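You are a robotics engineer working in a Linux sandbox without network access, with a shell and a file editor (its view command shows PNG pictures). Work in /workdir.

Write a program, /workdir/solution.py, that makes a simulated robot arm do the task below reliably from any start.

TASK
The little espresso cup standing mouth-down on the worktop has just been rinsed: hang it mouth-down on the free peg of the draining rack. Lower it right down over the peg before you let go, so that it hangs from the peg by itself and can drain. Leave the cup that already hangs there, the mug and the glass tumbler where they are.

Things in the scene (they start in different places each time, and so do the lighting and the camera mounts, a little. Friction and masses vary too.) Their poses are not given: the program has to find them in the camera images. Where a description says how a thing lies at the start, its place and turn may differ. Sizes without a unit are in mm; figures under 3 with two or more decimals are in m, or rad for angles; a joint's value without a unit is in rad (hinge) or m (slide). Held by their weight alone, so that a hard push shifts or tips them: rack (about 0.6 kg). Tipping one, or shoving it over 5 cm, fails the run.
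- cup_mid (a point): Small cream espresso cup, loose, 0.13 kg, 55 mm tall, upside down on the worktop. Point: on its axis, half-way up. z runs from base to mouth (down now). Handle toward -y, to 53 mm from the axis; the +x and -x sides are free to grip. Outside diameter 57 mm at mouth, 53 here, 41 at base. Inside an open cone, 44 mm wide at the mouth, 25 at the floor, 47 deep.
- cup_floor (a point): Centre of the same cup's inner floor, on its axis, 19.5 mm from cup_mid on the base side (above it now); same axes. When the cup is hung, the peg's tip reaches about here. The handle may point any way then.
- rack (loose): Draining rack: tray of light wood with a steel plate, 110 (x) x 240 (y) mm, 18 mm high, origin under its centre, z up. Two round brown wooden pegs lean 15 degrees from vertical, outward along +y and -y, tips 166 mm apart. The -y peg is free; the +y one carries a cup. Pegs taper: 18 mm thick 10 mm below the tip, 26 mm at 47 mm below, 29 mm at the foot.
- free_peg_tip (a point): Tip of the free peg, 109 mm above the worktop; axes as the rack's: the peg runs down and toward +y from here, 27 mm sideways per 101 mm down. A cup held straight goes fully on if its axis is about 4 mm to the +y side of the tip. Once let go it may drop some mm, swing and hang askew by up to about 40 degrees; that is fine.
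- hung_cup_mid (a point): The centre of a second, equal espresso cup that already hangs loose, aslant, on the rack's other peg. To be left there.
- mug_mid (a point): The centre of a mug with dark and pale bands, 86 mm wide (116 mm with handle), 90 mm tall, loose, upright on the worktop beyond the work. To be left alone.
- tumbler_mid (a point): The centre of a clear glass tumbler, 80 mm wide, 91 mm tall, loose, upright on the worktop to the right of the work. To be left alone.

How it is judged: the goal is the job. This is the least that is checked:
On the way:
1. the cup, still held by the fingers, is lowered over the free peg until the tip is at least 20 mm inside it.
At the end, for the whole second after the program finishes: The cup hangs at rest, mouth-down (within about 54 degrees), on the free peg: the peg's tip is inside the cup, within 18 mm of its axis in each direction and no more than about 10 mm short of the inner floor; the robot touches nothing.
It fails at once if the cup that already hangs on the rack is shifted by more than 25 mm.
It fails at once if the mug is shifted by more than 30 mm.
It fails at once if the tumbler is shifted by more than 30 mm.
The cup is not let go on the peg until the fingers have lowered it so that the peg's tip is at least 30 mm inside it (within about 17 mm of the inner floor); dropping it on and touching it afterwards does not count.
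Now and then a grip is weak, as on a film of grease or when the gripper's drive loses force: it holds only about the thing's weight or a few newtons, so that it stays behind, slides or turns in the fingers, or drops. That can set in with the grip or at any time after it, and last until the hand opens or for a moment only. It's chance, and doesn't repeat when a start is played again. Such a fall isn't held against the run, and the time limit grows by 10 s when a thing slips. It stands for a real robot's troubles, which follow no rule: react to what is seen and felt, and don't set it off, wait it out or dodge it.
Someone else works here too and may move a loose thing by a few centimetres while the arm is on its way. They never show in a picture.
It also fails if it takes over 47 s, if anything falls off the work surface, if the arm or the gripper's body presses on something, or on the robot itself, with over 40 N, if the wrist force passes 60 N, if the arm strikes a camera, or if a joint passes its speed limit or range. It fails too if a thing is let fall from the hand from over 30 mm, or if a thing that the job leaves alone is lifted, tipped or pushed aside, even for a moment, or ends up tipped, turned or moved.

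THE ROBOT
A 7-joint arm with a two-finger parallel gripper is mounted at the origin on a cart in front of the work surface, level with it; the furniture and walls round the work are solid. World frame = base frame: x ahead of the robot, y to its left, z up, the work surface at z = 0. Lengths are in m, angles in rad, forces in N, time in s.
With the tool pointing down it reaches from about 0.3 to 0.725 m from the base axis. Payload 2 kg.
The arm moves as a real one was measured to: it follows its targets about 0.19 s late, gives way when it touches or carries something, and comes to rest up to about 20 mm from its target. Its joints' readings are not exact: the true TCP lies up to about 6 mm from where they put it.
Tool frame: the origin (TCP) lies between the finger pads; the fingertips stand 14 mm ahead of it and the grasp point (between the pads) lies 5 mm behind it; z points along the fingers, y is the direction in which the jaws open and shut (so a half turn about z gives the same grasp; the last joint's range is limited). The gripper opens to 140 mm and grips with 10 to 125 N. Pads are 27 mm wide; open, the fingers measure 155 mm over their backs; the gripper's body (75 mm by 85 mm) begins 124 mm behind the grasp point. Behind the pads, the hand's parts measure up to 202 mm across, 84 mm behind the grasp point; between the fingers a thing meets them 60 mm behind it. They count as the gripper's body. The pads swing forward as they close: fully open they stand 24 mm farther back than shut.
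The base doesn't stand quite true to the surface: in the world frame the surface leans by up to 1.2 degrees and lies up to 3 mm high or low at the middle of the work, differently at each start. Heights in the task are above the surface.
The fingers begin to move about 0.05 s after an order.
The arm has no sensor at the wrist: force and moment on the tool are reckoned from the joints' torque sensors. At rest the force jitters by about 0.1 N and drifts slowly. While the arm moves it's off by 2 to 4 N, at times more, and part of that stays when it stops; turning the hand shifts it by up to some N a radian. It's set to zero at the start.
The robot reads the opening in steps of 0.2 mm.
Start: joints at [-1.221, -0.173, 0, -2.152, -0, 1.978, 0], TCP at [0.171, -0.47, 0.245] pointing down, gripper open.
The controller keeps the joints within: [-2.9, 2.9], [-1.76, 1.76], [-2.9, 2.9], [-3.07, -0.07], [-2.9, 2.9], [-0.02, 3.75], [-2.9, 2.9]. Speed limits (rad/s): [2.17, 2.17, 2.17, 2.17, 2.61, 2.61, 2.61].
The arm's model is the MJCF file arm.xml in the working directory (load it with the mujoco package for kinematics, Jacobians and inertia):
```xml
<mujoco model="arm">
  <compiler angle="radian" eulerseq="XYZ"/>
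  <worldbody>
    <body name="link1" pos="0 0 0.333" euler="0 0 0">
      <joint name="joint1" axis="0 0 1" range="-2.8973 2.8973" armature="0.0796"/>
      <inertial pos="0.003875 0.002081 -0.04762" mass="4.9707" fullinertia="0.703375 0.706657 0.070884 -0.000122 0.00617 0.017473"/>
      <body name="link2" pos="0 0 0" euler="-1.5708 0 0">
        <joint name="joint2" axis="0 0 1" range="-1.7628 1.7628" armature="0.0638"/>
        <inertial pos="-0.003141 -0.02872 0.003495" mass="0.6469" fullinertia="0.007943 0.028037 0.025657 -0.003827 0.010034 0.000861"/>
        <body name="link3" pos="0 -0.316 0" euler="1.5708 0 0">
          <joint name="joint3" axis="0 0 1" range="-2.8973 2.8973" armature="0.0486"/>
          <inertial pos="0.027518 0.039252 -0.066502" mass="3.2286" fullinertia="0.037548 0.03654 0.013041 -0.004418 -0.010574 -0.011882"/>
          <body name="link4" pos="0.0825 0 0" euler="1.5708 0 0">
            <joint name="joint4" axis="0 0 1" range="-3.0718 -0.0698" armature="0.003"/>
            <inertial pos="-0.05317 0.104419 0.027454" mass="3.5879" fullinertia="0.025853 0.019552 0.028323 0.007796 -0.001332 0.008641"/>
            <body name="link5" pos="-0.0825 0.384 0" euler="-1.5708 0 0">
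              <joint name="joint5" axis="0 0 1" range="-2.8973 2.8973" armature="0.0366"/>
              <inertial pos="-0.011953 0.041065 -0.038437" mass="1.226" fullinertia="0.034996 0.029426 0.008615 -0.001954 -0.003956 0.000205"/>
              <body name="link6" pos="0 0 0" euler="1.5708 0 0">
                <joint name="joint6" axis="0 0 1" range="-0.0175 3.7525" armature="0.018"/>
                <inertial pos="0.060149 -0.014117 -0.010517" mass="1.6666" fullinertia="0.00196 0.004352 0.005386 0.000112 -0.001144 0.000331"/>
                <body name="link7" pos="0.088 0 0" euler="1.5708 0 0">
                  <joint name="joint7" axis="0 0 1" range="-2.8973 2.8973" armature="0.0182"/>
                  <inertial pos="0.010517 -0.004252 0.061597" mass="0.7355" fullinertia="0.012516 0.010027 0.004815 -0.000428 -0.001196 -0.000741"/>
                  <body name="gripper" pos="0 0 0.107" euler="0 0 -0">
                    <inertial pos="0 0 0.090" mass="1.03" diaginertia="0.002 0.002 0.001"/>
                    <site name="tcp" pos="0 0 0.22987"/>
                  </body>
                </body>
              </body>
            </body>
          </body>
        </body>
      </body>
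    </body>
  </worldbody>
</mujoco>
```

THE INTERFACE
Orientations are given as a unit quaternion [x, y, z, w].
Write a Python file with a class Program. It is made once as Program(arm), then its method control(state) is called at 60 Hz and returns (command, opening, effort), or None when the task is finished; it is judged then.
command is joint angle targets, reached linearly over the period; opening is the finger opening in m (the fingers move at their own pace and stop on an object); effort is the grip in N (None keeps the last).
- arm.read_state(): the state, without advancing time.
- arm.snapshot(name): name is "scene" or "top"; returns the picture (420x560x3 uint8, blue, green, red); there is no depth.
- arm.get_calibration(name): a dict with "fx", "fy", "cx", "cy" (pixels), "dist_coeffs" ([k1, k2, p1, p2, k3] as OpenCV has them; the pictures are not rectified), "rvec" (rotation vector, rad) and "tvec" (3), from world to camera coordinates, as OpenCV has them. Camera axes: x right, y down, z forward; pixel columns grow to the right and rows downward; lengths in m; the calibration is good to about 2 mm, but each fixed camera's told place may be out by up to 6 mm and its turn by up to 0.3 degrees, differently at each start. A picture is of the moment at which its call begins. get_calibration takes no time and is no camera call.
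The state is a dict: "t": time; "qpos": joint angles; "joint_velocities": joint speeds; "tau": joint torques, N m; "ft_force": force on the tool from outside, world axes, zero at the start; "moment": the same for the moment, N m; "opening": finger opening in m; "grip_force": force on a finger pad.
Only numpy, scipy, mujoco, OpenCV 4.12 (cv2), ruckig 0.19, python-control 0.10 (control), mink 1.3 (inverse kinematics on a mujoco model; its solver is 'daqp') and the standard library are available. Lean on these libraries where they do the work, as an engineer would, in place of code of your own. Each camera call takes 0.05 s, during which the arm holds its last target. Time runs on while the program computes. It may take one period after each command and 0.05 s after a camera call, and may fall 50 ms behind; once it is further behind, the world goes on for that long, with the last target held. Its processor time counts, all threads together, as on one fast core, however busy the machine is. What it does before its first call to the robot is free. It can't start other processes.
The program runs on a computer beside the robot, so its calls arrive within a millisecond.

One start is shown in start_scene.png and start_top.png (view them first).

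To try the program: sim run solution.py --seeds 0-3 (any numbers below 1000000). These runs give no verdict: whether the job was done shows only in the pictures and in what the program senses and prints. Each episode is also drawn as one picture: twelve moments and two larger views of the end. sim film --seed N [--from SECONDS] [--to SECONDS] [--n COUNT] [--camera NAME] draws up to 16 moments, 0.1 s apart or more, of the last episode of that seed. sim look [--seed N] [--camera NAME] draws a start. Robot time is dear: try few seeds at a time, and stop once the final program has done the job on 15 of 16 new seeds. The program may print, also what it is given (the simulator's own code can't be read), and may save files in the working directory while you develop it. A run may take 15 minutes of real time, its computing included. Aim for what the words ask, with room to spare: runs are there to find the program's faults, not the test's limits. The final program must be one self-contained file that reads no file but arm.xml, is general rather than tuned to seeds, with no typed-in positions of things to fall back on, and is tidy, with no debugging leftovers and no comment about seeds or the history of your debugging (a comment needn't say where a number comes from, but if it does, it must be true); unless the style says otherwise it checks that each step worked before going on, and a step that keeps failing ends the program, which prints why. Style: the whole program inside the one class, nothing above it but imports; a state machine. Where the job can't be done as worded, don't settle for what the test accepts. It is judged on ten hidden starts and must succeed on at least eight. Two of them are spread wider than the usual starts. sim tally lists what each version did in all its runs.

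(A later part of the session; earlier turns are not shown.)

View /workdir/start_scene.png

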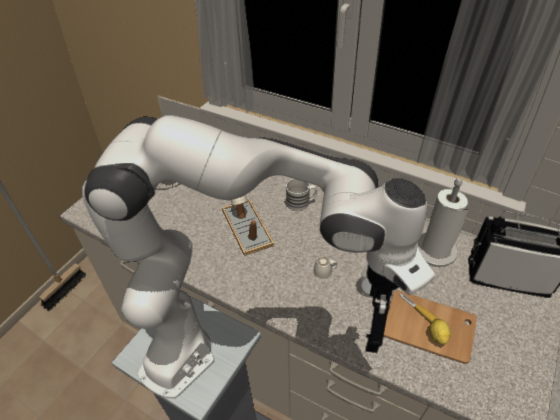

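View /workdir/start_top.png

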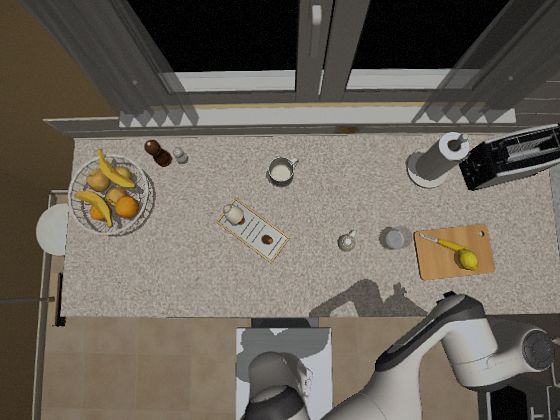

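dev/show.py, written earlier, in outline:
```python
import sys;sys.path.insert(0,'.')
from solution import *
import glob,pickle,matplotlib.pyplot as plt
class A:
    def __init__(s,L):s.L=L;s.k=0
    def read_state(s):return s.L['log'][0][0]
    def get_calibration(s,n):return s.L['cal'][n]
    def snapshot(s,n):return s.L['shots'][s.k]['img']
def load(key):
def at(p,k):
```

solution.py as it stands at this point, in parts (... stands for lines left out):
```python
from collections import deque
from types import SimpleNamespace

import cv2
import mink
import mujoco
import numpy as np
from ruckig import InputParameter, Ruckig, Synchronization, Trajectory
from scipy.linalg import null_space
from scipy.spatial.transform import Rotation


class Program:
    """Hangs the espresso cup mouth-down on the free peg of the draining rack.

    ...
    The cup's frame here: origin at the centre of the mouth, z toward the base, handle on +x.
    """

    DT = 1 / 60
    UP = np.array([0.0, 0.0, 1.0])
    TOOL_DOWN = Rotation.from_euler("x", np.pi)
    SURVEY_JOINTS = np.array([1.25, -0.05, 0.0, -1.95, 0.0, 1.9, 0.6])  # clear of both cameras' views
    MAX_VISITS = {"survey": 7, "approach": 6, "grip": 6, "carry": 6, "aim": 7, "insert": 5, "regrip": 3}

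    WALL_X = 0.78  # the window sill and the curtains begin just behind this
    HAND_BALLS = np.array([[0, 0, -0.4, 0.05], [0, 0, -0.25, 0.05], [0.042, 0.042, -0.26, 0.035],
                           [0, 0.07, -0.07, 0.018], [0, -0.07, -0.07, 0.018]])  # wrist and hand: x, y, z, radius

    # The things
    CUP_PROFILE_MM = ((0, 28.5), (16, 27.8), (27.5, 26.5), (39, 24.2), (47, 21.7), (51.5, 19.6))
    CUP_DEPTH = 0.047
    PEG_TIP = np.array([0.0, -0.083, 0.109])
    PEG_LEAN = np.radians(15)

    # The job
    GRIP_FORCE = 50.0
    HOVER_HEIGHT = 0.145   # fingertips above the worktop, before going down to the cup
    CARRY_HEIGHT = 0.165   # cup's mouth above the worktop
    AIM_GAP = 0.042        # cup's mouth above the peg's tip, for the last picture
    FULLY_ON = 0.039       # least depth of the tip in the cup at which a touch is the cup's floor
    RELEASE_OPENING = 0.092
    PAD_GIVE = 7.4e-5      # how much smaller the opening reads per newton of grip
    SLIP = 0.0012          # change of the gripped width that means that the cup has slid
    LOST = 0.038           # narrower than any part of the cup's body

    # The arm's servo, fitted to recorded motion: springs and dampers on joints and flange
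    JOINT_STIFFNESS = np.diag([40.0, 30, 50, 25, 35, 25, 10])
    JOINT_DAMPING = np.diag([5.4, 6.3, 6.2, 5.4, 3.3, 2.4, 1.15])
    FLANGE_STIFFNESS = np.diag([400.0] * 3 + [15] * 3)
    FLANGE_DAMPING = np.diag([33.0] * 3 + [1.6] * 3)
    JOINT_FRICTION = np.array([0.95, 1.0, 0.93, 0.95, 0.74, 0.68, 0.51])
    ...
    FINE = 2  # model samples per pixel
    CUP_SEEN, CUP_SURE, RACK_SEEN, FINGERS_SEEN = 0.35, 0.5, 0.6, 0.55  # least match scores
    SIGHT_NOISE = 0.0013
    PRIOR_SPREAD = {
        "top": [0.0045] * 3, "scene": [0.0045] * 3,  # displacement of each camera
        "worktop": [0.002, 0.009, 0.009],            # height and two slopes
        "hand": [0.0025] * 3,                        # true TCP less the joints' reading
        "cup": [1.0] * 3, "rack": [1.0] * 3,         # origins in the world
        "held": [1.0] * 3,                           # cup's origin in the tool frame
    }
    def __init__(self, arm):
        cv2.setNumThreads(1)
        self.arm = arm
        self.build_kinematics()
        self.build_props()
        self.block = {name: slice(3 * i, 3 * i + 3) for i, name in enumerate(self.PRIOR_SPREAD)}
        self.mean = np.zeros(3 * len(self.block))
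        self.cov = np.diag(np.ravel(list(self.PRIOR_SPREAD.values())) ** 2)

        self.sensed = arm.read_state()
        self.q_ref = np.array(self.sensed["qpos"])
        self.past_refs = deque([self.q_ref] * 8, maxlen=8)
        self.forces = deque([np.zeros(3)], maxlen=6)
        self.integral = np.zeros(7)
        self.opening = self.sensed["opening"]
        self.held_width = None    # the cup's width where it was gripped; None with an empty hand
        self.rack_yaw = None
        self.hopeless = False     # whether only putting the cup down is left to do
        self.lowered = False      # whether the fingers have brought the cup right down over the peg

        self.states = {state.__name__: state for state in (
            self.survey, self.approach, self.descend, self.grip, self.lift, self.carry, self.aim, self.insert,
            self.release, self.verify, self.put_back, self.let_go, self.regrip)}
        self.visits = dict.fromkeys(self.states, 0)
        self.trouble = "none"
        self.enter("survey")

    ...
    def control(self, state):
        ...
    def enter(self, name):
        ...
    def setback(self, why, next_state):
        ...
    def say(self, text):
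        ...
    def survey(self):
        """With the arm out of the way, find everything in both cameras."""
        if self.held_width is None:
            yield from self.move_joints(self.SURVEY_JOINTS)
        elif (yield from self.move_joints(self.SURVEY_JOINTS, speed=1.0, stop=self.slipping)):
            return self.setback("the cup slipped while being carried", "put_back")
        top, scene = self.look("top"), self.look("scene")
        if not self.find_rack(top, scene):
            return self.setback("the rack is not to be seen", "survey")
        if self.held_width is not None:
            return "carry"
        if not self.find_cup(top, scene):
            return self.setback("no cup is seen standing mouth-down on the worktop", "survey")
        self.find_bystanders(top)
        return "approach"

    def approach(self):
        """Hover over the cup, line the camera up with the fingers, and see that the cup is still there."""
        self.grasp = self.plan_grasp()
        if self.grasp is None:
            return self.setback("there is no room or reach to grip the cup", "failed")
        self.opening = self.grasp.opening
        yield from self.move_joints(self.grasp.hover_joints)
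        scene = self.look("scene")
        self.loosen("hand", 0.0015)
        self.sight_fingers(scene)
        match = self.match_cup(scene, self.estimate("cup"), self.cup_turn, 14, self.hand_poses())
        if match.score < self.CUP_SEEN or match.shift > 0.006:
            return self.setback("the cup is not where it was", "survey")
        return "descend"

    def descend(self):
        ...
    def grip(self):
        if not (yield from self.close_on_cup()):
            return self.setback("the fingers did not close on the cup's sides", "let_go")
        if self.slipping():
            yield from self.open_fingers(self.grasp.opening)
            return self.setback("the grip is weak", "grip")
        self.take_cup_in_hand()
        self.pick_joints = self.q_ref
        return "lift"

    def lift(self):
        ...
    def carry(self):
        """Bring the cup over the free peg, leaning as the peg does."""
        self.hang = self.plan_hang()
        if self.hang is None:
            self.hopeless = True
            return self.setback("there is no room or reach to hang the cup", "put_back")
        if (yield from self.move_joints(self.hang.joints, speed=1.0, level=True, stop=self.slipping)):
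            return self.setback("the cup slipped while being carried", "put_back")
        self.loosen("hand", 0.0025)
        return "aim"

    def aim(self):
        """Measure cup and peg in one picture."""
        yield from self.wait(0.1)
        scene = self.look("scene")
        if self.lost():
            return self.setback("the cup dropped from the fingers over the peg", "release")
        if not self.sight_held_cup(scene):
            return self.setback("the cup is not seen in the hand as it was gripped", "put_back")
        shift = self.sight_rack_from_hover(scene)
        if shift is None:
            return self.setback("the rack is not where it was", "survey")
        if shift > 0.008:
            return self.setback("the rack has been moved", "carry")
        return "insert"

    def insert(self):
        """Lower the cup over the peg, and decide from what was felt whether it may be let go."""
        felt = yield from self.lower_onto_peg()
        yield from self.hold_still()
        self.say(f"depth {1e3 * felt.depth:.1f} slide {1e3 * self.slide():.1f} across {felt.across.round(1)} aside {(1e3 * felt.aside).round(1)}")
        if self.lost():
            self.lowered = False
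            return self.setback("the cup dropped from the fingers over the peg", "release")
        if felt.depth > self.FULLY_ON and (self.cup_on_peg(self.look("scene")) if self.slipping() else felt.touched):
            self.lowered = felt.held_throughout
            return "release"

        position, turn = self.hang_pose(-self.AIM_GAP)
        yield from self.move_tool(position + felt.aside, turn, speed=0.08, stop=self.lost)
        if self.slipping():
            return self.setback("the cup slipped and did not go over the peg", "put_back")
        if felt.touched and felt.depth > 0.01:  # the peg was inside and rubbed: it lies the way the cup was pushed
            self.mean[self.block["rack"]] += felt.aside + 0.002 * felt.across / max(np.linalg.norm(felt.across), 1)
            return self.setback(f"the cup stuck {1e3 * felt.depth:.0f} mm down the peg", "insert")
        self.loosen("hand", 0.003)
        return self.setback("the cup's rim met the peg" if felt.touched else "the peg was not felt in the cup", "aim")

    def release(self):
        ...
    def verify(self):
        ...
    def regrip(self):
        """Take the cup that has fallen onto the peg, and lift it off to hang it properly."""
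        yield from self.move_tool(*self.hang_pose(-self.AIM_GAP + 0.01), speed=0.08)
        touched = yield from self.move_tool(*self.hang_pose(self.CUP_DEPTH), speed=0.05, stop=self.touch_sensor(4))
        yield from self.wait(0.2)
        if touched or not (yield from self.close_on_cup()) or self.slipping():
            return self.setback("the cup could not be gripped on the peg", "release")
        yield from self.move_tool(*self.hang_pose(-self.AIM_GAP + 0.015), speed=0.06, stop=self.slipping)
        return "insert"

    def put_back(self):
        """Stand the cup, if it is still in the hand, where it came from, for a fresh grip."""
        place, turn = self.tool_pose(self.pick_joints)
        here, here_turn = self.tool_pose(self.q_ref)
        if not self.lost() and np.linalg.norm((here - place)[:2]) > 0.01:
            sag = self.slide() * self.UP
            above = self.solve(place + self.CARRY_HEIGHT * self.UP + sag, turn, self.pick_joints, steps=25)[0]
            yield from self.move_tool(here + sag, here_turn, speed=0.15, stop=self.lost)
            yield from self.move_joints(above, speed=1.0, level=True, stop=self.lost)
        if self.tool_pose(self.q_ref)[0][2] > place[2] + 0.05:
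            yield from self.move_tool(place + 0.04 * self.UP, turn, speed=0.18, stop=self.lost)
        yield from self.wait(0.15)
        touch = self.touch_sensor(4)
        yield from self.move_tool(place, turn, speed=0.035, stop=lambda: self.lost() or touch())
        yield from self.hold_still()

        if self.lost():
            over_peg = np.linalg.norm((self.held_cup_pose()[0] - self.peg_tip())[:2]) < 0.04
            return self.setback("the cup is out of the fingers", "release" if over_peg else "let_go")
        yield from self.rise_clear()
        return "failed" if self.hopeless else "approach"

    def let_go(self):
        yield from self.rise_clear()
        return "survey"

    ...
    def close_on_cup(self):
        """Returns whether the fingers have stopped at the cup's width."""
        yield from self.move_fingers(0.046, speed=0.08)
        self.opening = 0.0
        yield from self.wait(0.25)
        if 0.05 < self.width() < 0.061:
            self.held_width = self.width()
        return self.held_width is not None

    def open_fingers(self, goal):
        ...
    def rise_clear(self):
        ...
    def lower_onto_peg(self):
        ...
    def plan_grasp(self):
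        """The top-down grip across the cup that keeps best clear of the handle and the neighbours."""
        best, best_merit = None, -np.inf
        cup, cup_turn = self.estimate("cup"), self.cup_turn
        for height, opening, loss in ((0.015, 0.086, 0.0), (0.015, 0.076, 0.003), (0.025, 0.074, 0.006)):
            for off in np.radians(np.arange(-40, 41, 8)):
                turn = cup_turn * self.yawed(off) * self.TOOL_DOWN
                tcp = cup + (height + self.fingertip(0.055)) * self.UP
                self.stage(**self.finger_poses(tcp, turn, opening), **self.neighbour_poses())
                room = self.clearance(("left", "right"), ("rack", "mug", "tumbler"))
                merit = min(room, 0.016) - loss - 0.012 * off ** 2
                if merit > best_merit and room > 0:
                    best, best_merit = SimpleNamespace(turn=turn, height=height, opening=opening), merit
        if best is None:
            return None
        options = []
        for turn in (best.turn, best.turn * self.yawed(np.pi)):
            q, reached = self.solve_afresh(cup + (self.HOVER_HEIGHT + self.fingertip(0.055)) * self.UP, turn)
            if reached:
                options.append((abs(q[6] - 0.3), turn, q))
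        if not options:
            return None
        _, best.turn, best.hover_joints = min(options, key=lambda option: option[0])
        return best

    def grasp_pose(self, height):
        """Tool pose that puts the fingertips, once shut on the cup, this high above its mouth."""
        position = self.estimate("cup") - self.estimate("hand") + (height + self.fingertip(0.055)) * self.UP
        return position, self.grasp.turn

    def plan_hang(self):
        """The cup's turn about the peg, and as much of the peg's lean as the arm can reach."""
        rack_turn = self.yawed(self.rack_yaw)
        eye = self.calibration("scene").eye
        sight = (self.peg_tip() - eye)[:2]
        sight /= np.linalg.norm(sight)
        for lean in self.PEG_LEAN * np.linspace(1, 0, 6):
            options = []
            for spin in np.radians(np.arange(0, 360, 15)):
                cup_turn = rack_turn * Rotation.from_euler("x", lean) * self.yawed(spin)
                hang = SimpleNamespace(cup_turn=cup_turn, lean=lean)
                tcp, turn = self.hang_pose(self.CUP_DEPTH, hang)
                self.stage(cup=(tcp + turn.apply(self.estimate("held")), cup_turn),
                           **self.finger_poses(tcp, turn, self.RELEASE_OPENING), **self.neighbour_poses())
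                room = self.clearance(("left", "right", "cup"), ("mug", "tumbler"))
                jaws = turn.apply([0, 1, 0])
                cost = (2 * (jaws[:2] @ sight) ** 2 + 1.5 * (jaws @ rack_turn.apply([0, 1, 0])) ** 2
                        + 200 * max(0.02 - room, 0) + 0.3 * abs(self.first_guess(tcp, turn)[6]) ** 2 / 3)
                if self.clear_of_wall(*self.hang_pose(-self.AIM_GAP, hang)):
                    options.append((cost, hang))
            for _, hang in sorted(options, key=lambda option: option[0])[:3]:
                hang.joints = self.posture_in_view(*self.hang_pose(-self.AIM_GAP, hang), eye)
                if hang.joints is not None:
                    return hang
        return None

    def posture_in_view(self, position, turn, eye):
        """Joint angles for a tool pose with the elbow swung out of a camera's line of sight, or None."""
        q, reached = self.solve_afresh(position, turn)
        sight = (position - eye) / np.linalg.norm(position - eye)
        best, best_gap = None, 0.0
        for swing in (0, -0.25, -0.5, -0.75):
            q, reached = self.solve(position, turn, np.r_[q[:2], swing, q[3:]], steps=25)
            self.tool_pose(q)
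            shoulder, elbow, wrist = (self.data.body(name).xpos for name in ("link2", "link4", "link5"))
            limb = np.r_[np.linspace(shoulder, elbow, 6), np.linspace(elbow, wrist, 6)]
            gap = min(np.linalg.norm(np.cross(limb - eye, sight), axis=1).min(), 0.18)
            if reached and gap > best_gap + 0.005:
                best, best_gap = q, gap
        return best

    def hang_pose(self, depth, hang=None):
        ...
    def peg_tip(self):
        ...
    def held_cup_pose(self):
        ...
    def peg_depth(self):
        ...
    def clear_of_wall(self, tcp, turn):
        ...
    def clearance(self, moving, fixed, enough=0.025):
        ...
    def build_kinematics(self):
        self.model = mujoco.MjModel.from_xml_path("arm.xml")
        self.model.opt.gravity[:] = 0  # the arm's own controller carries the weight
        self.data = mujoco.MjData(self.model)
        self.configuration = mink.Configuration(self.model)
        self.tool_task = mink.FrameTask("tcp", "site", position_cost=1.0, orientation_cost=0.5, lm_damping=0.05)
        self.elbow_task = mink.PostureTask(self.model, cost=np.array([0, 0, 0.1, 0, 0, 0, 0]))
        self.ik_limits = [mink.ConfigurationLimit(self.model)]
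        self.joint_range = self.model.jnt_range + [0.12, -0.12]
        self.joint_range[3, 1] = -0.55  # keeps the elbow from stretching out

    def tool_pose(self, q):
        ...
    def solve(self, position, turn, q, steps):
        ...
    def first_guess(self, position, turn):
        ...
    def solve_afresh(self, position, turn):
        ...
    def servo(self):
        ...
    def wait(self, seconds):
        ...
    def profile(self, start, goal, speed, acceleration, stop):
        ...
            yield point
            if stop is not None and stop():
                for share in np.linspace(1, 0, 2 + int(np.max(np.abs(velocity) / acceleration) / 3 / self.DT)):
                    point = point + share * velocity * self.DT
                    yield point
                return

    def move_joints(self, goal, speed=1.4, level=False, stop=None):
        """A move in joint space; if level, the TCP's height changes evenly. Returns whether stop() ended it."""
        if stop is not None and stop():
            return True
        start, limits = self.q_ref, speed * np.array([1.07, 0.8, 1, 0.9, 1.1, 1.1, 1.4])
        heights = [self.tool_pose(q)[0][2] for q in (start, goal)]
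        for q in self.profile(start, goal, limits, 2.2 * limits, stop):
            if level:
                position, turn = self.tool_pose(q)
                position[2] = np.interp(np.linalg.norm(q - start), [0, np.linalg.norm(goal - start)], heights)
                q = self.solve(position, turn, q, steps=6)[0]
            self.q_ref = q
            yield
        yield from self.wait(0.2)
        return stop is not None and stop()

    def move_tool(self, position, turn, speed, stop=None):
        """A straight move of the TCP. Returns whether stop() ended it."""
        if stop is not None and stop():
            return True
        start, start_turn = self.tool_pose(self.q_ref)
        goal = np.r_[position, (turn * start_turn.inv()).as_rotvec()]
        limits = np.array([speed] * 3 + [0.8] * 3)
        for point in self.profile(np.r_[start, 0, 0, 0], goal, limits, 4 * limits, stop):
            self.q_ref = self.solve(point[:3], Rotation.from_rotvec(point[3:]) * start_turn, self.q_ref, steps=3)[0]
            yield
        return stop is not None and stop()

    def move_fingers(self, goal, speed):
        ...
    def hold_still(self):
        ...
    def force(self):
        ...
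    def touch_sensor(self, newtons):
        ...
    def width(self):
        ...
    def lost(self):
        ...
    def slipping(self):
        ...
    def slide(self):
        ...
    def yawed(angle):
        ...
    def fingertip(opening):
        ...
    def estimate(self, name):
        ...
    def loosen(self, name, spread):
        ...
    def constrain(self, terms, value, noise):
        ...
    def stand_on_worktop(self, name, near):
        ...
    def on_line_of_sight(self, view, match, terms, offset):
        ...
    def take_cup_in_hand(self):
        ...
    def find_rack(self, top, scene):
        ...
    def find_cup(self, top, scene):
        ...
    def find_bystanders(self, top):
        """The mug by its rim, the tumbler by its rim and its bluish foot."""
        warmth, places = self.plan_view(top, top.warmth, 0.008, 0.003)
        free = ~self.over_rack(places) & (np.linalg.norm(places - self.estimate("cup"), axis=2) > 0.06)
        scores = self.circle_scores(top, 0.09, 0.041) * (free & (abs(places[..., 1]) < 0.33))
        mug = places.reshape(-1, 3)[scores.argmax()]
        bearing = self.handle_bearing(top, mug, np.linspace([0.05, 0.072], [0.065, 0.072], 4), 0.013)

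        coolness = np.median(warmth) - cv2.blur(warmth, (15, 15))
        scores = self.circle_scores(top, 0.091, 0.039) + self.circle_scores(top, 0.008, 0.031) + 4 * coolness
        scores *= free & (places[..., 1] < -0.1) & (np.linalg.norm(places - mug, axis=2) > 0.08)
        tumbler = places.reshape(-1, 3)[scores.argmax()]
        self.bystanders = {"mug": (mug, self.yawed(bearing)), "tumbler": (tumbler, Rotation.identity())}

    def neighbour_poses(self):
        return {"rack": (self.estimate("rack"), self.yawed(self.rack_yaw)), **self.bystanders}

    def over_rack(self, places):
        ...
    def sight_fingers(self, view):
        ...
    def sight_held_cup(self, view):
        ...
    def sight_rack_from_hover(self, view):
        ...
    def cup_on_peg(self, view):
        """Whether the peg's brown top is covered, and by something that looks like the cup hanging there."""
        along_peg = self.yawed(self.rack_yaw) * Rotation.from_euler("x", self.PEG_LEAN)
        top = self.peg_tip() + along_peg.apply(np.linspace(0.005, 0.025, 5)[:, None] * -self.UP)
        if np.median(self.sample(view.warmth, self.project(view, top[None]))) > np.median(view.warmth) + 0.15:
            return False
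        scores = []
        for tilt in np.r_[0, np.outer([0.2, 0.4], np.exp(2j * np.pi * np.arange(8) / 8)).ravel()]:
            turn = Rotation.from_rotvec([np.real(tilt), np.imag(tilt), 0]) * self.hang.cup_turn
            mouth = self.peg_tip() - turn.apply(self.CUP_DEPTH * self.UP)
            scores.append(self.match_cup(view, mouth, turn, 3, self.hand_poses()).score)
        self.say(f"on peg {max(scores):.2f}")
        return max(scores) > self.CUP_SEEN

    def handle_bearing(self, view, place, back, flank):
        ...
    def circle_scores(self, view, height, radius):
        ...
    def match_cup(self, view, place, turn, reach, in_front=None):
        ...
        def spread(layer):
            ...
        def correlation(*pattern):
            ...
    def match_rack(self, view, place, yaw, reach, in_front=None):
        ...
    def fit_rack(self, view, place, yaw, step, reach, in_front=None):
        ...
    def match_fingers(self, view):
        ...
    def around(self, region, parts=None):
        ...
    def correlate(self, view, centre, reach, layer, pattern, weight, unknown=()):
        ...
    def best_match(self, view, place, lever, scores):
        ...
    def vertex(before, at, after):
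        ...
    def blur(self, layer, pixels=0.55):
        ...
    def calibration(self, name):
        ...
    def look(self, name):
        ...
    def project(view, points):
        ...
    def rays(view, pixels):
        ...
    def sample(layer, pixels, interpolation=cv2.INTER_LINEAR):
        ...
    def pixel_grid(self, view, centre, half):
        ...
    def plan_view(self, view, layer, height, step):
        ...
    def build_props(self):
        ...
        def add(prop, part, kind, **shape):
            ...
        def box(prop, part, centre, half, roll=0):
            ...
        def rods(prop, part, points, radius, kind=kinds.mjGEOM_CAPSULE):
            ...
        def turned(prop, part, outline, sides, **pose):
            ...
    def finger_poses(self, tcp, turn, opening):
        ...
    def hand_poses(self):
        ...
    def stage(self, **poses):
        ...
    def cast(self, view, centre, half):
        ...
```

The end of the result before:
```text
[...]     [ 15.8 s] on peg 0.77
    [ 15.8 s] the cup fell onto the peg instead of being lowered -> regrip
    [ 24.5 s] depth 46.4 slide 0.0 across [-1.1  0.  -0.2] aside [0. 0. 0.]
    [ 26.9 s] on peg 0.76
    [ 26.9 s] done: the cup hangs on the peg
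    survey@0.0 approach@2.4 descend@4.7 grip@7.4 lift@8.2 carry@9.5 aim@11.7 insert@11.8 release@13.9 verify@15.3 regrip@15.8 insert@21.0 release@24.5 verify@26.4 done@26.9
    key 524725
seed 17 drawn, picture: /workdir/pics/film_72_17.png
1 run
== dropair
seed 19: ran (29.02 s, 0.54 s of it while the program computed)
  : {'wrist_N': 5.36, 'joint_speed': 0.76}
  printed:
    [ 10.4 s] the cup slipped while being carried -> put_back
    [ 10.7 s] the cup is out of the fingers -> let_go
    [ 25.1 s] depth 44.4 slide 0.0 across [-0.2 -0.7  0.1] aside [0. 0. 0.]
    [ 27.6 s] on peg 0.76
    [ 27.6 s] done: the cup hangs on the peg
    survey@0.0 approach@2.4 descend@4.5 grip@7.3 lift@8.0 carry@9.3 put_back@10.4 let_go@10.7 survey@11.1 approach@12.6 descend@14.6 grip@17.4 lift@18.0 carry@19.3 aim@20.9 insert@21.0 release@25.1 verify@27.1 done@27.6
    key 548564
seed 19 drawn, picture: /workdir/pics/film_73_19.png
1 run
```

```bash
cd /workdir; cat > dev/t13.py <<'E'
import sys;sys.path.insert(0,'dev')
from show import *
import os
def rack_shift(p,L):
    k=[k for k,s in enumerate(L['shots']) if s['state']=='aim'][0];s,v=at(p,k);e=v.eye.copy();r=p.estimate('rack');y=p.rack_yaw
    a,ya=p.fit_rack(v,r,y,.03,8,dict(cup=p.held_cup_pose(),**p.hand_poses()))
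    s,v=at(p,len(L['shots'])-1);v.eye=e;turn=p.hang.cup_turn
    b,yb=p.fit_rack(v,r,y,.03,8,dict(cup=(a.place+p.yawed(ya).apply(p.PEG_TIP)-turn.apply([0,0,.047]),turn),**p.hand_poses()))
    tip=lambda m,y:m.place+p.yawed(y).apply(p.PEG_TIP)
    return (1e3*(tip(b,yb)-tip(a,ya))[:2]).round(1),np.degrees(yb-ya).round(1)
if __name__=='__main__':
  for f in sorted(glob.glob('runs/*.pkl')):
    p,L=load(os.path.basename(f)[:-4]);print(f,rack_shift(p,L))
  p,L=load('541100')
  for st,q,n in L['log']:
    if 7.5<st['t']<10.2 and round(st['t']*60)%3==0:print(f"{st['t']:.2f} {n} {1e3*st['opening']:.1f} {st['grip_force']:.1f}",st['ft_force'].round(1),(1e3*p.tool_pose(st['qpos'])[0]).round(1))
E
python dev/t13.py; python dev/show.py 541100 552919 524725
```

View /workdir/pics/p.png

```text
runs/524725.pkl (array([1.4, 2.2]), np.float64(0.0))
runs/541100.pkl (array([3.3, 4.5]), np.float64(-1.9))
runs/542796.pkl (array([0.9, 0.7]), np.float64(-0.6))
runs/548564.pkl (array([0.1, 0.4]), np.float64(-0.2))
runs/552919.pkl (array([-13. , -13.9]), np.float64(4.6))
runs/554630.pkl (array([-0.1, -0.3]), np.float64(-0.1))
7.55 grip 66.5 0.0 [-0.8 -0.8  0.3] [ 502.1 -129.5   25.6]
7.60 grip 62.6 0.0 [-0.9 -0.8  0.2] [ 502.1 -129.5   25.6]
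7.65 grip 58.7 0.0 [-0.9 -0.7  0.3] [ 502.  -129.6   25.6]
7.70 grip 54.7 10.3 [-1.4 -0.3  4. ] [ 502.  -129.7   25.6]
7.75 grip 52.2 48.1 [-0.9 -0.9  2.7] [ 502.3 -129.7   26.1]
7.80 grip 52.0 49.7 [-0.2 -0.8  1.4] [ 502.4 -129.8   26.2]
7.85 grip 52.0 49.7 [-0.4 -0.8  1.4] [ 502.3 -129.8   26.2]
7.90 grip 52.0 49.5 [-1.3 -0.7  4.8] [ 502.4 -129.8   26.3]
7.95 grip 52.7 39.2 [-1.3 -0.6  4. ] [ 502.5 -129.9   26.5]
8.00 grip 54.3 16.0 [-0.  -0.7  2.6] [ 502.5 -129.9   26.5]
8.05 grip 54.3 13.7 [-0.1 -0.7  1.9] [ 502.5 -129.9   26.5]
8.10 grip 57.3 0.0 [-0.7 -0.8  0. ] [ 502.4 -129.9   26.4]
8.15 grip 60.8 0.0 [-0.5 -0.4  0.2] [ 502.2 -129.8   26.1]
8.20 grip 64.2 0.0 [-0.5 -0.5  0.3] [ 502.  -129.8   25.9]
8.25 grip 67.7 0.0 [-0.7 -0.5  0.3] [ 501.8 -129.7   25.7]
8.30 grip 71.1 0.0 [-0.4 -0.5  0.4] [ 501.8 -129.7   25.6]
8.35 grip 74.8 0.0 [-0.4 -0.6  0.6] [ 501.7 -129.7   25.6]
8.40 grip 78.3 0.0 [-0.4 -0.5  0.6] [ 501.7 -129.7   25.6]
8.45 grip 81.8 0.0 [-0.3 -0.5  0.5] [ 501.7 -129.7   25.6]
8.50 grip 85.2 0.0 [-0.4 -0.5  0.5] [ 501.7 -129.7   25.6]
8.55 grip 83.9 0.0 [-0.3 -0.4  0.5] [ 501.7 -129.7   25.6]
8.60 grip 79.9 0.0 [-0.3 -0.5  0.5] [ 501.7 -129.7   25.6]
8.65 grip 76.0 0.0 [-0.4 -0.5  0.6] [ 501.7 -129.7   25.6]
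8.70 grip 71.8 0.0 [-0.4 -0.5  0.5] [ 501.7 -129.7   25.6]
8.75 grip 67.9 0.0 [-0.4 -0.5  0.6] [ 501.7 -129.7   25.6]
8.80 grip 64.0 0.0 [-0.5 -0.6  0.5] [ 501.7 -129.7   25.5]
8.85 grip 59.8 0.0 [-0.5 -0.5  0.5] [ 501.7 -129.7   25.5]
8.90 grip 55.9 0.9 [-0.2 -1.1  1. ] [ 501.7 -129.7   25.5]
8.95 grip 52.9 35.2 [-1.6 -0.3  5. ] [ 501.8 -129.8   25.8]
9.00 grip 52.0 49.7 [-0.3 -0.6  3.7] [ 502.  -129.8   26. ]
9.05 grip 52.0 49.6 [-0.1 -0.8  3.3] [ 502.  -129.8   26. ]
9.10 grip 52.0 49.4 [-1.4 -1.3  5.9] [ 502.  -129.9   26.1]
9.15 grip 52.0 49.3 [-1.3 -0.7  6.2] [ 502.  -129.9   26.1]
9.20 grip 52.0 49.3 [-1.4 -0.8  6.1] [ 502.  -129.9   26.1]
9.25 lift 52.7 38.5 [-0.9 -1.2  5.5] [ 502.  -129.9   26.1]
9.30 lift 52.9 33.8 [-0.7 -1.3  3.8] [ 502.  -129.9   26.1]
9.35 put_back 53.1 33.2 [-0.5 -1.3  3. ] [ 502.  -129.9   26.2]
9.40 put_back 53.1 33.2 [-0.8 -1.1  6.3] [ 502.  -129.9   26.2]
9.45 put_back 53.1 32.8 [-0.8 -1.2  5.6] [ 502.  -129.9   26.2]
9.50 put_back 53.1 32.7 [-0.7 -1.3  5.5] [ 502.  -129.9   26.2]
9.55 put_back 53.1 32.7 [-0.8 -1.2  5.4] [ 502.  -129.9   26.2]
9.60 put_back 53.1 32.7 [-1.  -1.3  5.4] [ 502.1 -129.9   26.2]
9.65 put_back 53.1 32.8 [-1.7 -1.   5.4] [ 502.1 -129.9   26.2]
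9.70 put_back 53.1 32.8 [-1.9 -1.1  5.6] [ 502.1 -129.9   26.2]
9.75 put_back 53.1 32.8 [-1.8 -1.2  5.6] [ 502.1 -129.9   26.2]
9.80 put_back 53.1 32.8 [-1.8 -1.2  5.5] [ 502.1 -129.9   26.2]
9.85 put_back 53.1 32.8 [-1.9 -1.   5.6] [ 502.1 -129.9   26.2]
9.90 put_back 53.1 32.8 [-1.8 -1.   5.6] [ 502.1 -129.9   26.2]
9.95 put_back 53.1 32.8 [-1.9 -1.   5.7] [ 502.1 -129.9   26.2]
10.00 put_back 55.0 6.7 [-1.  -1.1  0.3] [ 502.1 -129.9   26.2]
10.05 put_back 58.4 0.0 [-1.1 -0.9  0.2] [ 501.7 -129.6   25.6]
10.10 put_back 61.9 0.0 [-1.4 -0.7  0.1] [ 501.4 -129.3   24.9]
10.15 put_back 65.4 0.0 [-1.  -1.  -0.2] [ 501.1 -129.    24.4]
```

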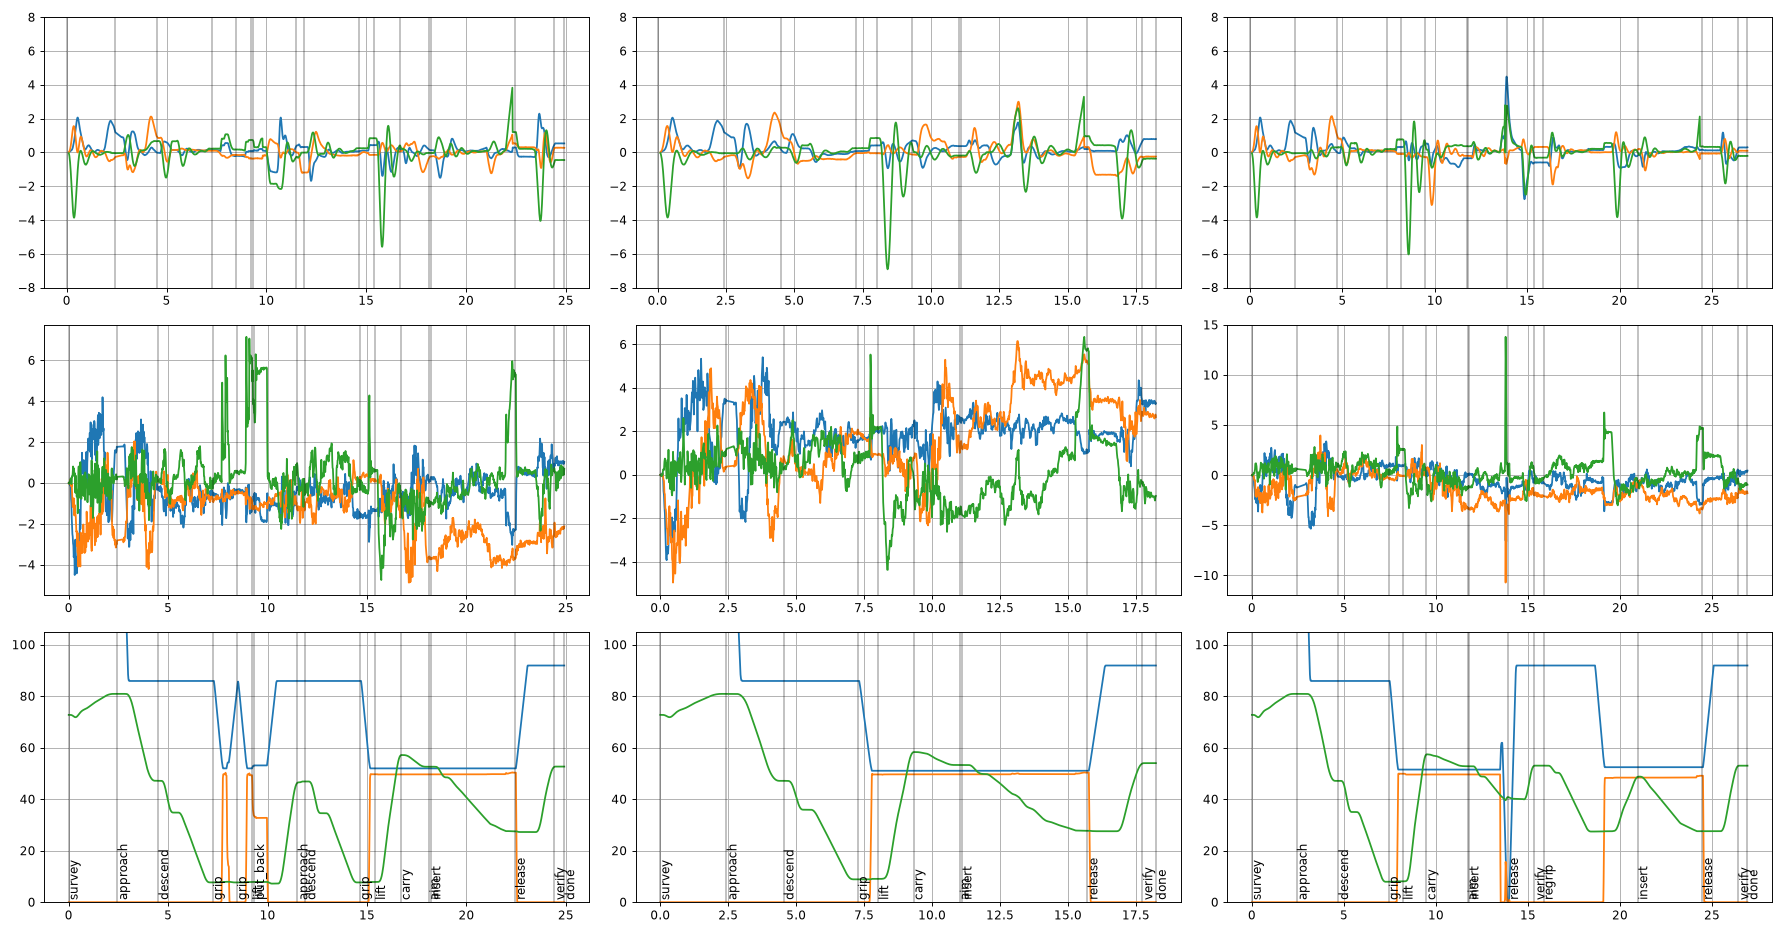

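```bash
cd /workdir; python - <<'E'
s=open('solution.py').read()
def between(a,b,new):
    global s
    i=s.index(a);j=s.index(b,i);s=s[:i]+new+s[j:]
def rep(a,b):
    global s
    assert s.count(a)==1,(a,s.count(a));s=s.replace(a,b)
rep("    LOST = 0.038           # narrower than any part of the cup's body\n","    SHUT = 0.041           # the fingers are sent no further, so as not to snap at a falling cup\n    LOST = 0.043           # a width below this means that the cup has left the fingers\n")
rep('''        yield from self.move_fingers(0.046, speed=0.08)
        self.opening = 0.0
        yield from self.wait(0.25)
''','''        yield from self.move_fingers(self.SHUT, speed=0.08)
        yield from self.wait(0.2)
''')
between("        self.held_width = None    #","        self.states =",'''
        self.rack_yaw = self.cup_turn = self.bystanders = None  # what the survey finds besides the filter's state
        self.grasp = self.hang = self.pick_joints = None        # plans
        self.held_turn = None   # the cup's orientation in the tool frame
        self.held_width = None  # the cup's width where it was gripped; None with an empty hand
        self.confirmed = False  # whether a repeated survey has just found the thing in doubt unmoved
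        self.lowered = False    # whether the fingers have brought the cup right down over the peg
        self.hopeless = False   # whether only putting the cup down is left to do

''')
between("        top, scene = self.look(\"top\")","    def approach",'''        top, scene = self.look("top"), self.look("scene")
        before = {name: self.estimate(name) for name in ("rack", "cup")}
        if not self.find_rack(top, scene):
            return self.setback("the rack is not to be seen", "survey")
        holding = self.held_width is not None
        if not holding:
            if not self.find_cup(top, scene):
                return self.setback("no cup is seen standing mouth-down on the worktop", "survey")
            self.find_bystanders(top)
        doubted = "rack" if holding else "cup"
        self.confirmed = np.linalg.norm(self.estimate(doubted) - before[doubted]) < 0.005
        return "carry" if holding else "approach"

''')
rep('''        if match.score < self.CUP_SEEN or match.shift > 0.006:
            return self.setback("the cup is not where it was", "survey")
''','''        if match.score > self.CUP_SEEN and match.shift < 0.006:
            self.on_line_of_sight(scene, match, {"cup": np.eye(3)}, match.lever)
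        elif not self.confirmed:
            return self.setback("the cup is not seen where it was", "survey")
''')
rep('''        self.pick_joints = self.q_ref
''','''        self.pick_joints, self.confirmed = self.q_ref, False
''')
between("        if not self.sight_held_cup(scene):","        return \"insert\"\n\n    def insert",'''        if not self.sight_held_cup(scene):
            if self.slipping() or self.visits["insert"] > 0:
                return self.setback("the cup is not seen in the hand as it was gripped", "put_back")
            self.say("the held cup is hidden; its grip has stayed firm, so going on by touch")
        shift = self.sight_rack_from_hover(scene)
        if shift is None and not self.confirmed:
            return self.setback("the rack is not seen where it was", "survey")
        if shift is not None and shift > 0.008:
            return self.setback("the rack has been moved", "carry")
''')
between("        self.say(f\"depth","        if self.lost():","")
rep('''        if felt.depth > self.FULLY_ON and (self.cup_on_peg(self.look("scene")) if self.slipping() else felt.touched):
''','''        firm_touch = felt.touched and not self.slipping()
        if felt.depth > self.FULLY_ON and (firm_touch or self.cup_on_peg(self.look("scene"))):
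            self.say(f"the peg's tip is {1e3 * felt.depth:.0f} mm inside the cup")
''')
rep('''        here, here_turn = self.tool_pose(self.q_ref)
''','''        here, here_turn = self.tool_pose(self.q_ref)
        barely_lifted = np.linalg.norm(here - place) < 0.008
''')
rep('''        yield from self.rise_clear()
        return "failed" if''','''        if barely_lifted:
            yield from self.open_fingers(self.grasp.opening)
            return "grip"
        self.stand_on_worktop("cup", self.estimate("cup"))
        yield from self.rise_clear()
        return "failed" if''')
rep('''                cost = (2 * (jaws[:2] @ sight) ** 2 + 1.5 * (jaws @ rack_turn.apply([0, 1, 0])) ** 2
                        + 200 * max(0.02 - room, 0) + 0.3 * abs(self.first_guess(tcp, turn)[6]) ** 2 / 3)
''','''                cost = (200 * max(0.02 - room, 0)
                        + 4.0 * (jaws @ rack_turn.apply([0, 1, 0])) ** 4  # a finger sticks out over the rack's end
                        + 1.5 * (jaws[:2] @ sight) ** 4                   # a finger hides the cup
                        + 0.05 * self.first_guess(tcp, turn)[6] ** 2)     # the last joint nears its limit
''')
between("        options = []\n        for turn in (best.turn","    def grasp_pose",'''        hover = cup + (self.HOVER_HEIGHT + self.fingertip(0.055)) * self.UP
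        either_way = sorted((best.turn, best.turn * self.yawed(np.pi)),
                            key=lambda turn: (not self.clear_of_wall(hover, turn), abs(self.first_guess(hover, turn)[6])))
        for best.turn in either_way:
            best.hover_joints, reached = self.solve_afresh(hover, best.turn)
            if reached:
                return best
        return None

''')
rep('''        self.bystanders = {"mug": (mug, self.yawed(bearing)), "tumbler": (tumbler, Rotation.identity())}''','''        self.bystanders = {"mug": (mug - top.eye, self.yawed(bearing)), "tumbler": (tumbler - top.eye, self.yawed(0))}''')
rep('''        return {"rack": (self.estimate("rack"), self.yawed(self.rack_yaw)), **self.bystanders}''','''        eye = self.calibration("top").eye
        poses = {name: (eye + offset, turn) for name, (offset, turn) in self.bystanders.items()}
        return {"rack": (self.estimate("rack"), self.yawed(self.rack_yaw)), **poses}''')
rep('''"""The mug by its rim, the tumbler by its rim and its bluish foot."""''','''"""The mug by its rim, the tumbler (on the right) by its rim and bluish foot; kept relative to the camera."""''')
rep('''        self.say(f"on peg {max(scores):.2f}")\n''','')
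rep("        q, reached = self.solve_afresh(position, turn)\n        sight","        q, _ = self.solve_afresh(position, turn)\n        sight")
rep('''            self.tool_pose(q)
            shoulder''','''            self.tool_pose(q)  # leaves the links' poses in self.data
            shoulder''')
s=s.replace("self.fingertip(0.055)","self.fingertip(self.GRIP_WIDTH)")
rep("    CUP_DEPTH = 0.047\n","    CUP_DEPTH = 0.047\n    GRIP_WIDTH = 0.055\n")
rep("if 0.05 < self.width() < 0.061:","if abs(self.width() - self.GRIP_WIDTH) < 0.0055:")
rep("    WALL_X = 0.78","    WALL_X = 0.78")
open('solution.py','w').write(s)
E
cat > dev/mc.py <<'E'
import sys;sys.path.insert(0,'dev')
from show import *
import collections
p,L=load('541100');at(p,2);rng=np.random.default_rng(0);eye=p.calibration('top').eye;p.mean[p.block['hand']]=0
leans=collections.Counter();rooms=[];vmax=[];bad=[]
for n in range(400):
    rack=np.r_[rng.uniform(.41,.69),rng.uniform(.03,.33),0];p.rack_yaw=rng.uniform(0,6.28);p.mean[p.block['rack']]=rack
    cup=np.r_[rng.uniform(.38,.68),rng.uniform(-.36,.06),0];p.mean[p.block['cup']]=cup;p.cup_turn=p.yawed(rng.uniform(0,6.28))
    a=rng.uniform(0,6.28);tum=cup+rng.uniform(.092,.12)*np.array([np.cos(a),np.sin(a),0])
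    tip=p.peg_tip()
    if np.hypot(*tip[:2])>.76 or np.hypot(*cup[:2])>.74 or tip[0]>.71 or p.over_rack(cup[None])[0] or np.linalg.norm(cup-rack)<.17:continue
    p.bystanders=dict(mug=(np.array([.74,-.5,0])-eye,p.yawed(0)),tumbler=(tum-eye,p.yawed(0)))
    p.grasp=g=p.plan_grasp()
    if g is None:bad.append(('grasp',cup.round(2),np.linalg.norm(tum-cup).round(3)));continue
    tcp,turn=p.grasp_pose(g.height);p.stage(**p.finger_poses(tcp,turn,g.opening),**p.neighbour_poses());rooms.append(p.clearance(('left','right'),('tumbler','rack')))
    q=p.solve(tcp,turn,g.hover_joints,25)[0];p.sensed=dict(qpos=q);p.take_cup_in_hand();p.bystanders['tumbler']=(np.array([.4,-.5,0])-eye,p.yawed(0));p.hang=h=p.plan_hang()
    if h is None:bad.append(('hang',tip.round(2),round(p.rack_yaw,1)));continue
    leans[round(np.degrees(h.lean))]+=1
    q2,ok=p.solve(*p.hang_pose(.055),h.joints,25)
    if not ok:bad.append(('down',tip.round(2),q2.round(2)))
    p.q_ref=p.solve(tcp+[0,0,.165],turn,q,25)[0];Q=[p.q_ref for _ in p.move_joints(h.joints,1.,True)];Q=np.array(Q)
    if n%4==0:
        X=max(max(t[0]+r.apply(p.HAND_BALLS[:,:3])[:,0]+p.HAND_BALLS[:,3]) for t,r in map(p.tool_pose,Q[::5]))
        if X>.785:bad.append(('wall',round(X,3),tip.round(2),cup.round(2)))
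    vmax.append(np.r_[np.abs(np.diff(Q,axis=0)).max(0)*60,len(Q)/60])
print(leans,np.percentile(rooms,[0,2,10,50]).round(4),np.max(vmax,0).round(2));[print(b) for b in bad]
E
OMP_NUM_THREADS=1 python dev/mc.py
cat > dev/t14.py <<'E'
import sys;sys.path.insert(0,'dev')
from show import *
for f in sorted(glob.glob('runs[01]/*.pkl')):
    L=pickle.load(open(f,'rb'));p=Program(A(L));o=[]
    for k,s in enumerate(L['shots']):
        if s['state'] in('aim','verify'):
            s,v=at(p,k);ap=p.yawed(p.rack_yaw)*Rotation.from_euler('x',p.PEG_LEAN);top=p.peg_tip()+ap.apply(np.linspace(0.005,0.025,5)[:,None]*-p.UP)
            o.append(round(float(np.median(p.sample(v.warmth,p.project(v,top[None])))-np.median(v.warmth)),2))
    print(o,end=' ')
E
python dev/t14.py
```

```text
Counter({15: 281, 6: 18, 12: 14, 9: 14, 3: 7}) [0.0088 0.0133 0.0161 0.0239] [1.09 0.97 1.   1.01 0.76 0.8  1.43 3.35]
('wall', np.float64(0.792), array([0.66, 0.3 , 0.11]), array([ 0.43, -0.08,  0.  ]))
('down', array([0.71, 0.18, 0.11]), array([ 0.73,  0.88, -0.75, -1.26,  0.61,  1.87, -2.81]))
('wall', np.float64(0.792), array([0.63, 0.37, 0.11]), array([ 0.59, -0.17,  0.  ]))
('wall', np.float64(0.802), array([0.6 , 0.29, 0.11]), array([ 0.59, -0.13,  0.  ]))
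('wall', np.float64(0.819), array([0.61, 0.35, 0.11]), array([ 0.61, -0.24,  0.  ]))
('wall', np.float64(0.802), array([0.68, 0.22, 0.11]), array([ 0.66, -0.22,  0.  ]))
('down', array([0.34, 0.04, 0.11]), array([ 0.62, -0.74, -0.75, -3.03, -0.73,  2.53,  0.2 ]))
('down', array([0.34, 0.18, 0.11]), array([ 0.51, -0.46, -0.  , -2.99, -0.2 ,  2.77,  0.2 ]))
('down', array([0.35, 0.09, 0.11]), array([ 0.74, -0.66, -0.75, -3.02, -0.7 ,  2.65,  0.11]))
('down', array([0.38, 0.1 , 0.11]), array([ 0.26, -0.42,  0.  , -2.96,  0.05,  2.8 , -0.38]))
('down', array([0.37, 0.07, 0.11]), array([ 0.15, -0.48,  0.  , -2.99,  0.29,  2.73, -0.69]))
('wall', np.float64(0.795), array([0.71, 0.17, 0.11]), array([ 0.66, -0.19,  0.  ]))
('wall', np.float64(0.809), array([0.59, 0.32, 0.11]), array([ 0.61, -0.24,  0.  ]))
('wall', np.float64(0.79), array([0.68, 0.12, 0.11]), array([ 0.66, -0.2 ,  0.  ]))
('wall', np.float64(0.787), array([0.69, 0.2 , 0.11]), array([ 0.46, -0.07,  0.  ]))
('wall', np.float64(0.805), array([0.65, 0.32, 0.11]), array([ 0.62, -0.2 ,  0.  ]))
('wall', np.float64(0.798), array([0.69, 0.29, 0.11]), array([ 0.43, -0.2 ,  0.  ]))
[] [] [-0.01, 0.0] [0.41, 0.02] [] [0.29, 0.01] [0.32, 0.04] [0.35, 0.03] [0.51, 0.01] [0.3, 0.01] [0.49, 0.01] [0.38, 0.02] [0.33, 0.02] [0.01, 0.02] [0.43, 0.04] [0.23, 0.03] [0.33, -0.04] [0.32, 0.04] [0.56, 0.04] [0.53, -0.03] [0.35, 0.01] [0.52, 0.01] [0.54, 0.02] [0.25, 0.01] [0.55, 0.02]
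```

```bash
cd /workdir; python - <<'E'
s=open('solution.py').read()
def between(a,b,new):
    global s
    i=s.index(a);j=s.index(b,i);s=s[:i]+new+s[j:]
def rep(a,b):
    global s
    assert s.count(a)==1,(a,s.count(a));s=s.replace(a,b)
between("    def move_joints","    def move_tool",'''    def move_joints(self, goal, speed=1.0, straight=False, stop=None):
        """A move in joint space, bent if asked so that the TCP goes straight. Returns whether stop() ended it."""
        if stop is not None and stop():
            return True
        shares, nodes = np.linspace(0, 1, 9), np.linspace(self.q_ref, goal, 9)
        if straight:
            line = np.linspace(self.tool_pose(self.q_ref)[0], self.tool_pose(goal)[0], len(nodes))
            nodes = [self.solve(point, self.tool_pose(q)[1], q, steps=25)[0] for point, q in zip(line, nodes)]
        path = CubicSpline(shares, nodes)
        rate = speed / max(np.max(np.abs(path(shares, 1)) / self.JOINT_SPEEDS), 1e-3)
        for share, in self.profile([0.0], [1.0], rate, 2.2 * rate, stop):
            self.q_ref = path(share)
            yield
        yield from self.wait(0.2)
        return stop is not None and stop()

''')
s=s.replace("speed=1.0, level=True","speed=0.85, straight=True")
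rep("self.SURVEY_JOINTS, speed=1.0,","self.SURVEY_JOINTS, speed=0.7,")
rep("from scipy.linalg","from scipy.interpolate import CubicSpline\nfrom scipy.linalg")
rep("    MAX_VISITS =","    JOINT_SPEEDS = np.array([1.5, 1.1, 1.3, 1.2, 1.5, 1.5, 1.9])\n    MAX_VISITS =")
rep("[0.12, -0.12]","[0.09, -0.09]")
rep("+ 0.15:","+ 0.13:")
rep("hang.joints = self.posture_in_view(*self.hang_pose(-self.AIM_GAP, hang), eye)","hang.joints = self.hang_posture(hang, eye)")
between("    def posture_in_view","        q, _ = self.solve_afresh",'''    def hang_posture(self, hang, eye):
        """Joint angles above the peg, with the elbow swung out of a camera's line of sight; None if out of reach."""
        position, turn = self.hang_pose(-self.AIM_GAP, hang)
''')
rep('''            if reached and gap > best_gap + 0.005:
''','''            if reached and gap > best_gap + 0.005 and self.solve(*self.hang_pose(self.CUP_DEPTH, hang), q, steps=25)[1]:
''')
open('solution.py','w').write(s)
E
sed -i 's/h.joints,1.,True/h.joints,.85,True/; s/n%4==0/n%2==0/; s/hang_pose(.055)/hang_pose(.047)/' dev/mc.py; OMP_NUM_THREADS=1 python dev/mc.py
```

```text
Counter({15: 280, 6: 18, 9: 15, 12: 14, 3: 7}) [0.0088 0.0133 0.0161 0.0239] [1.28 0.87 1.1  0.91 0.81 0.83 1.62 8.58]
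```

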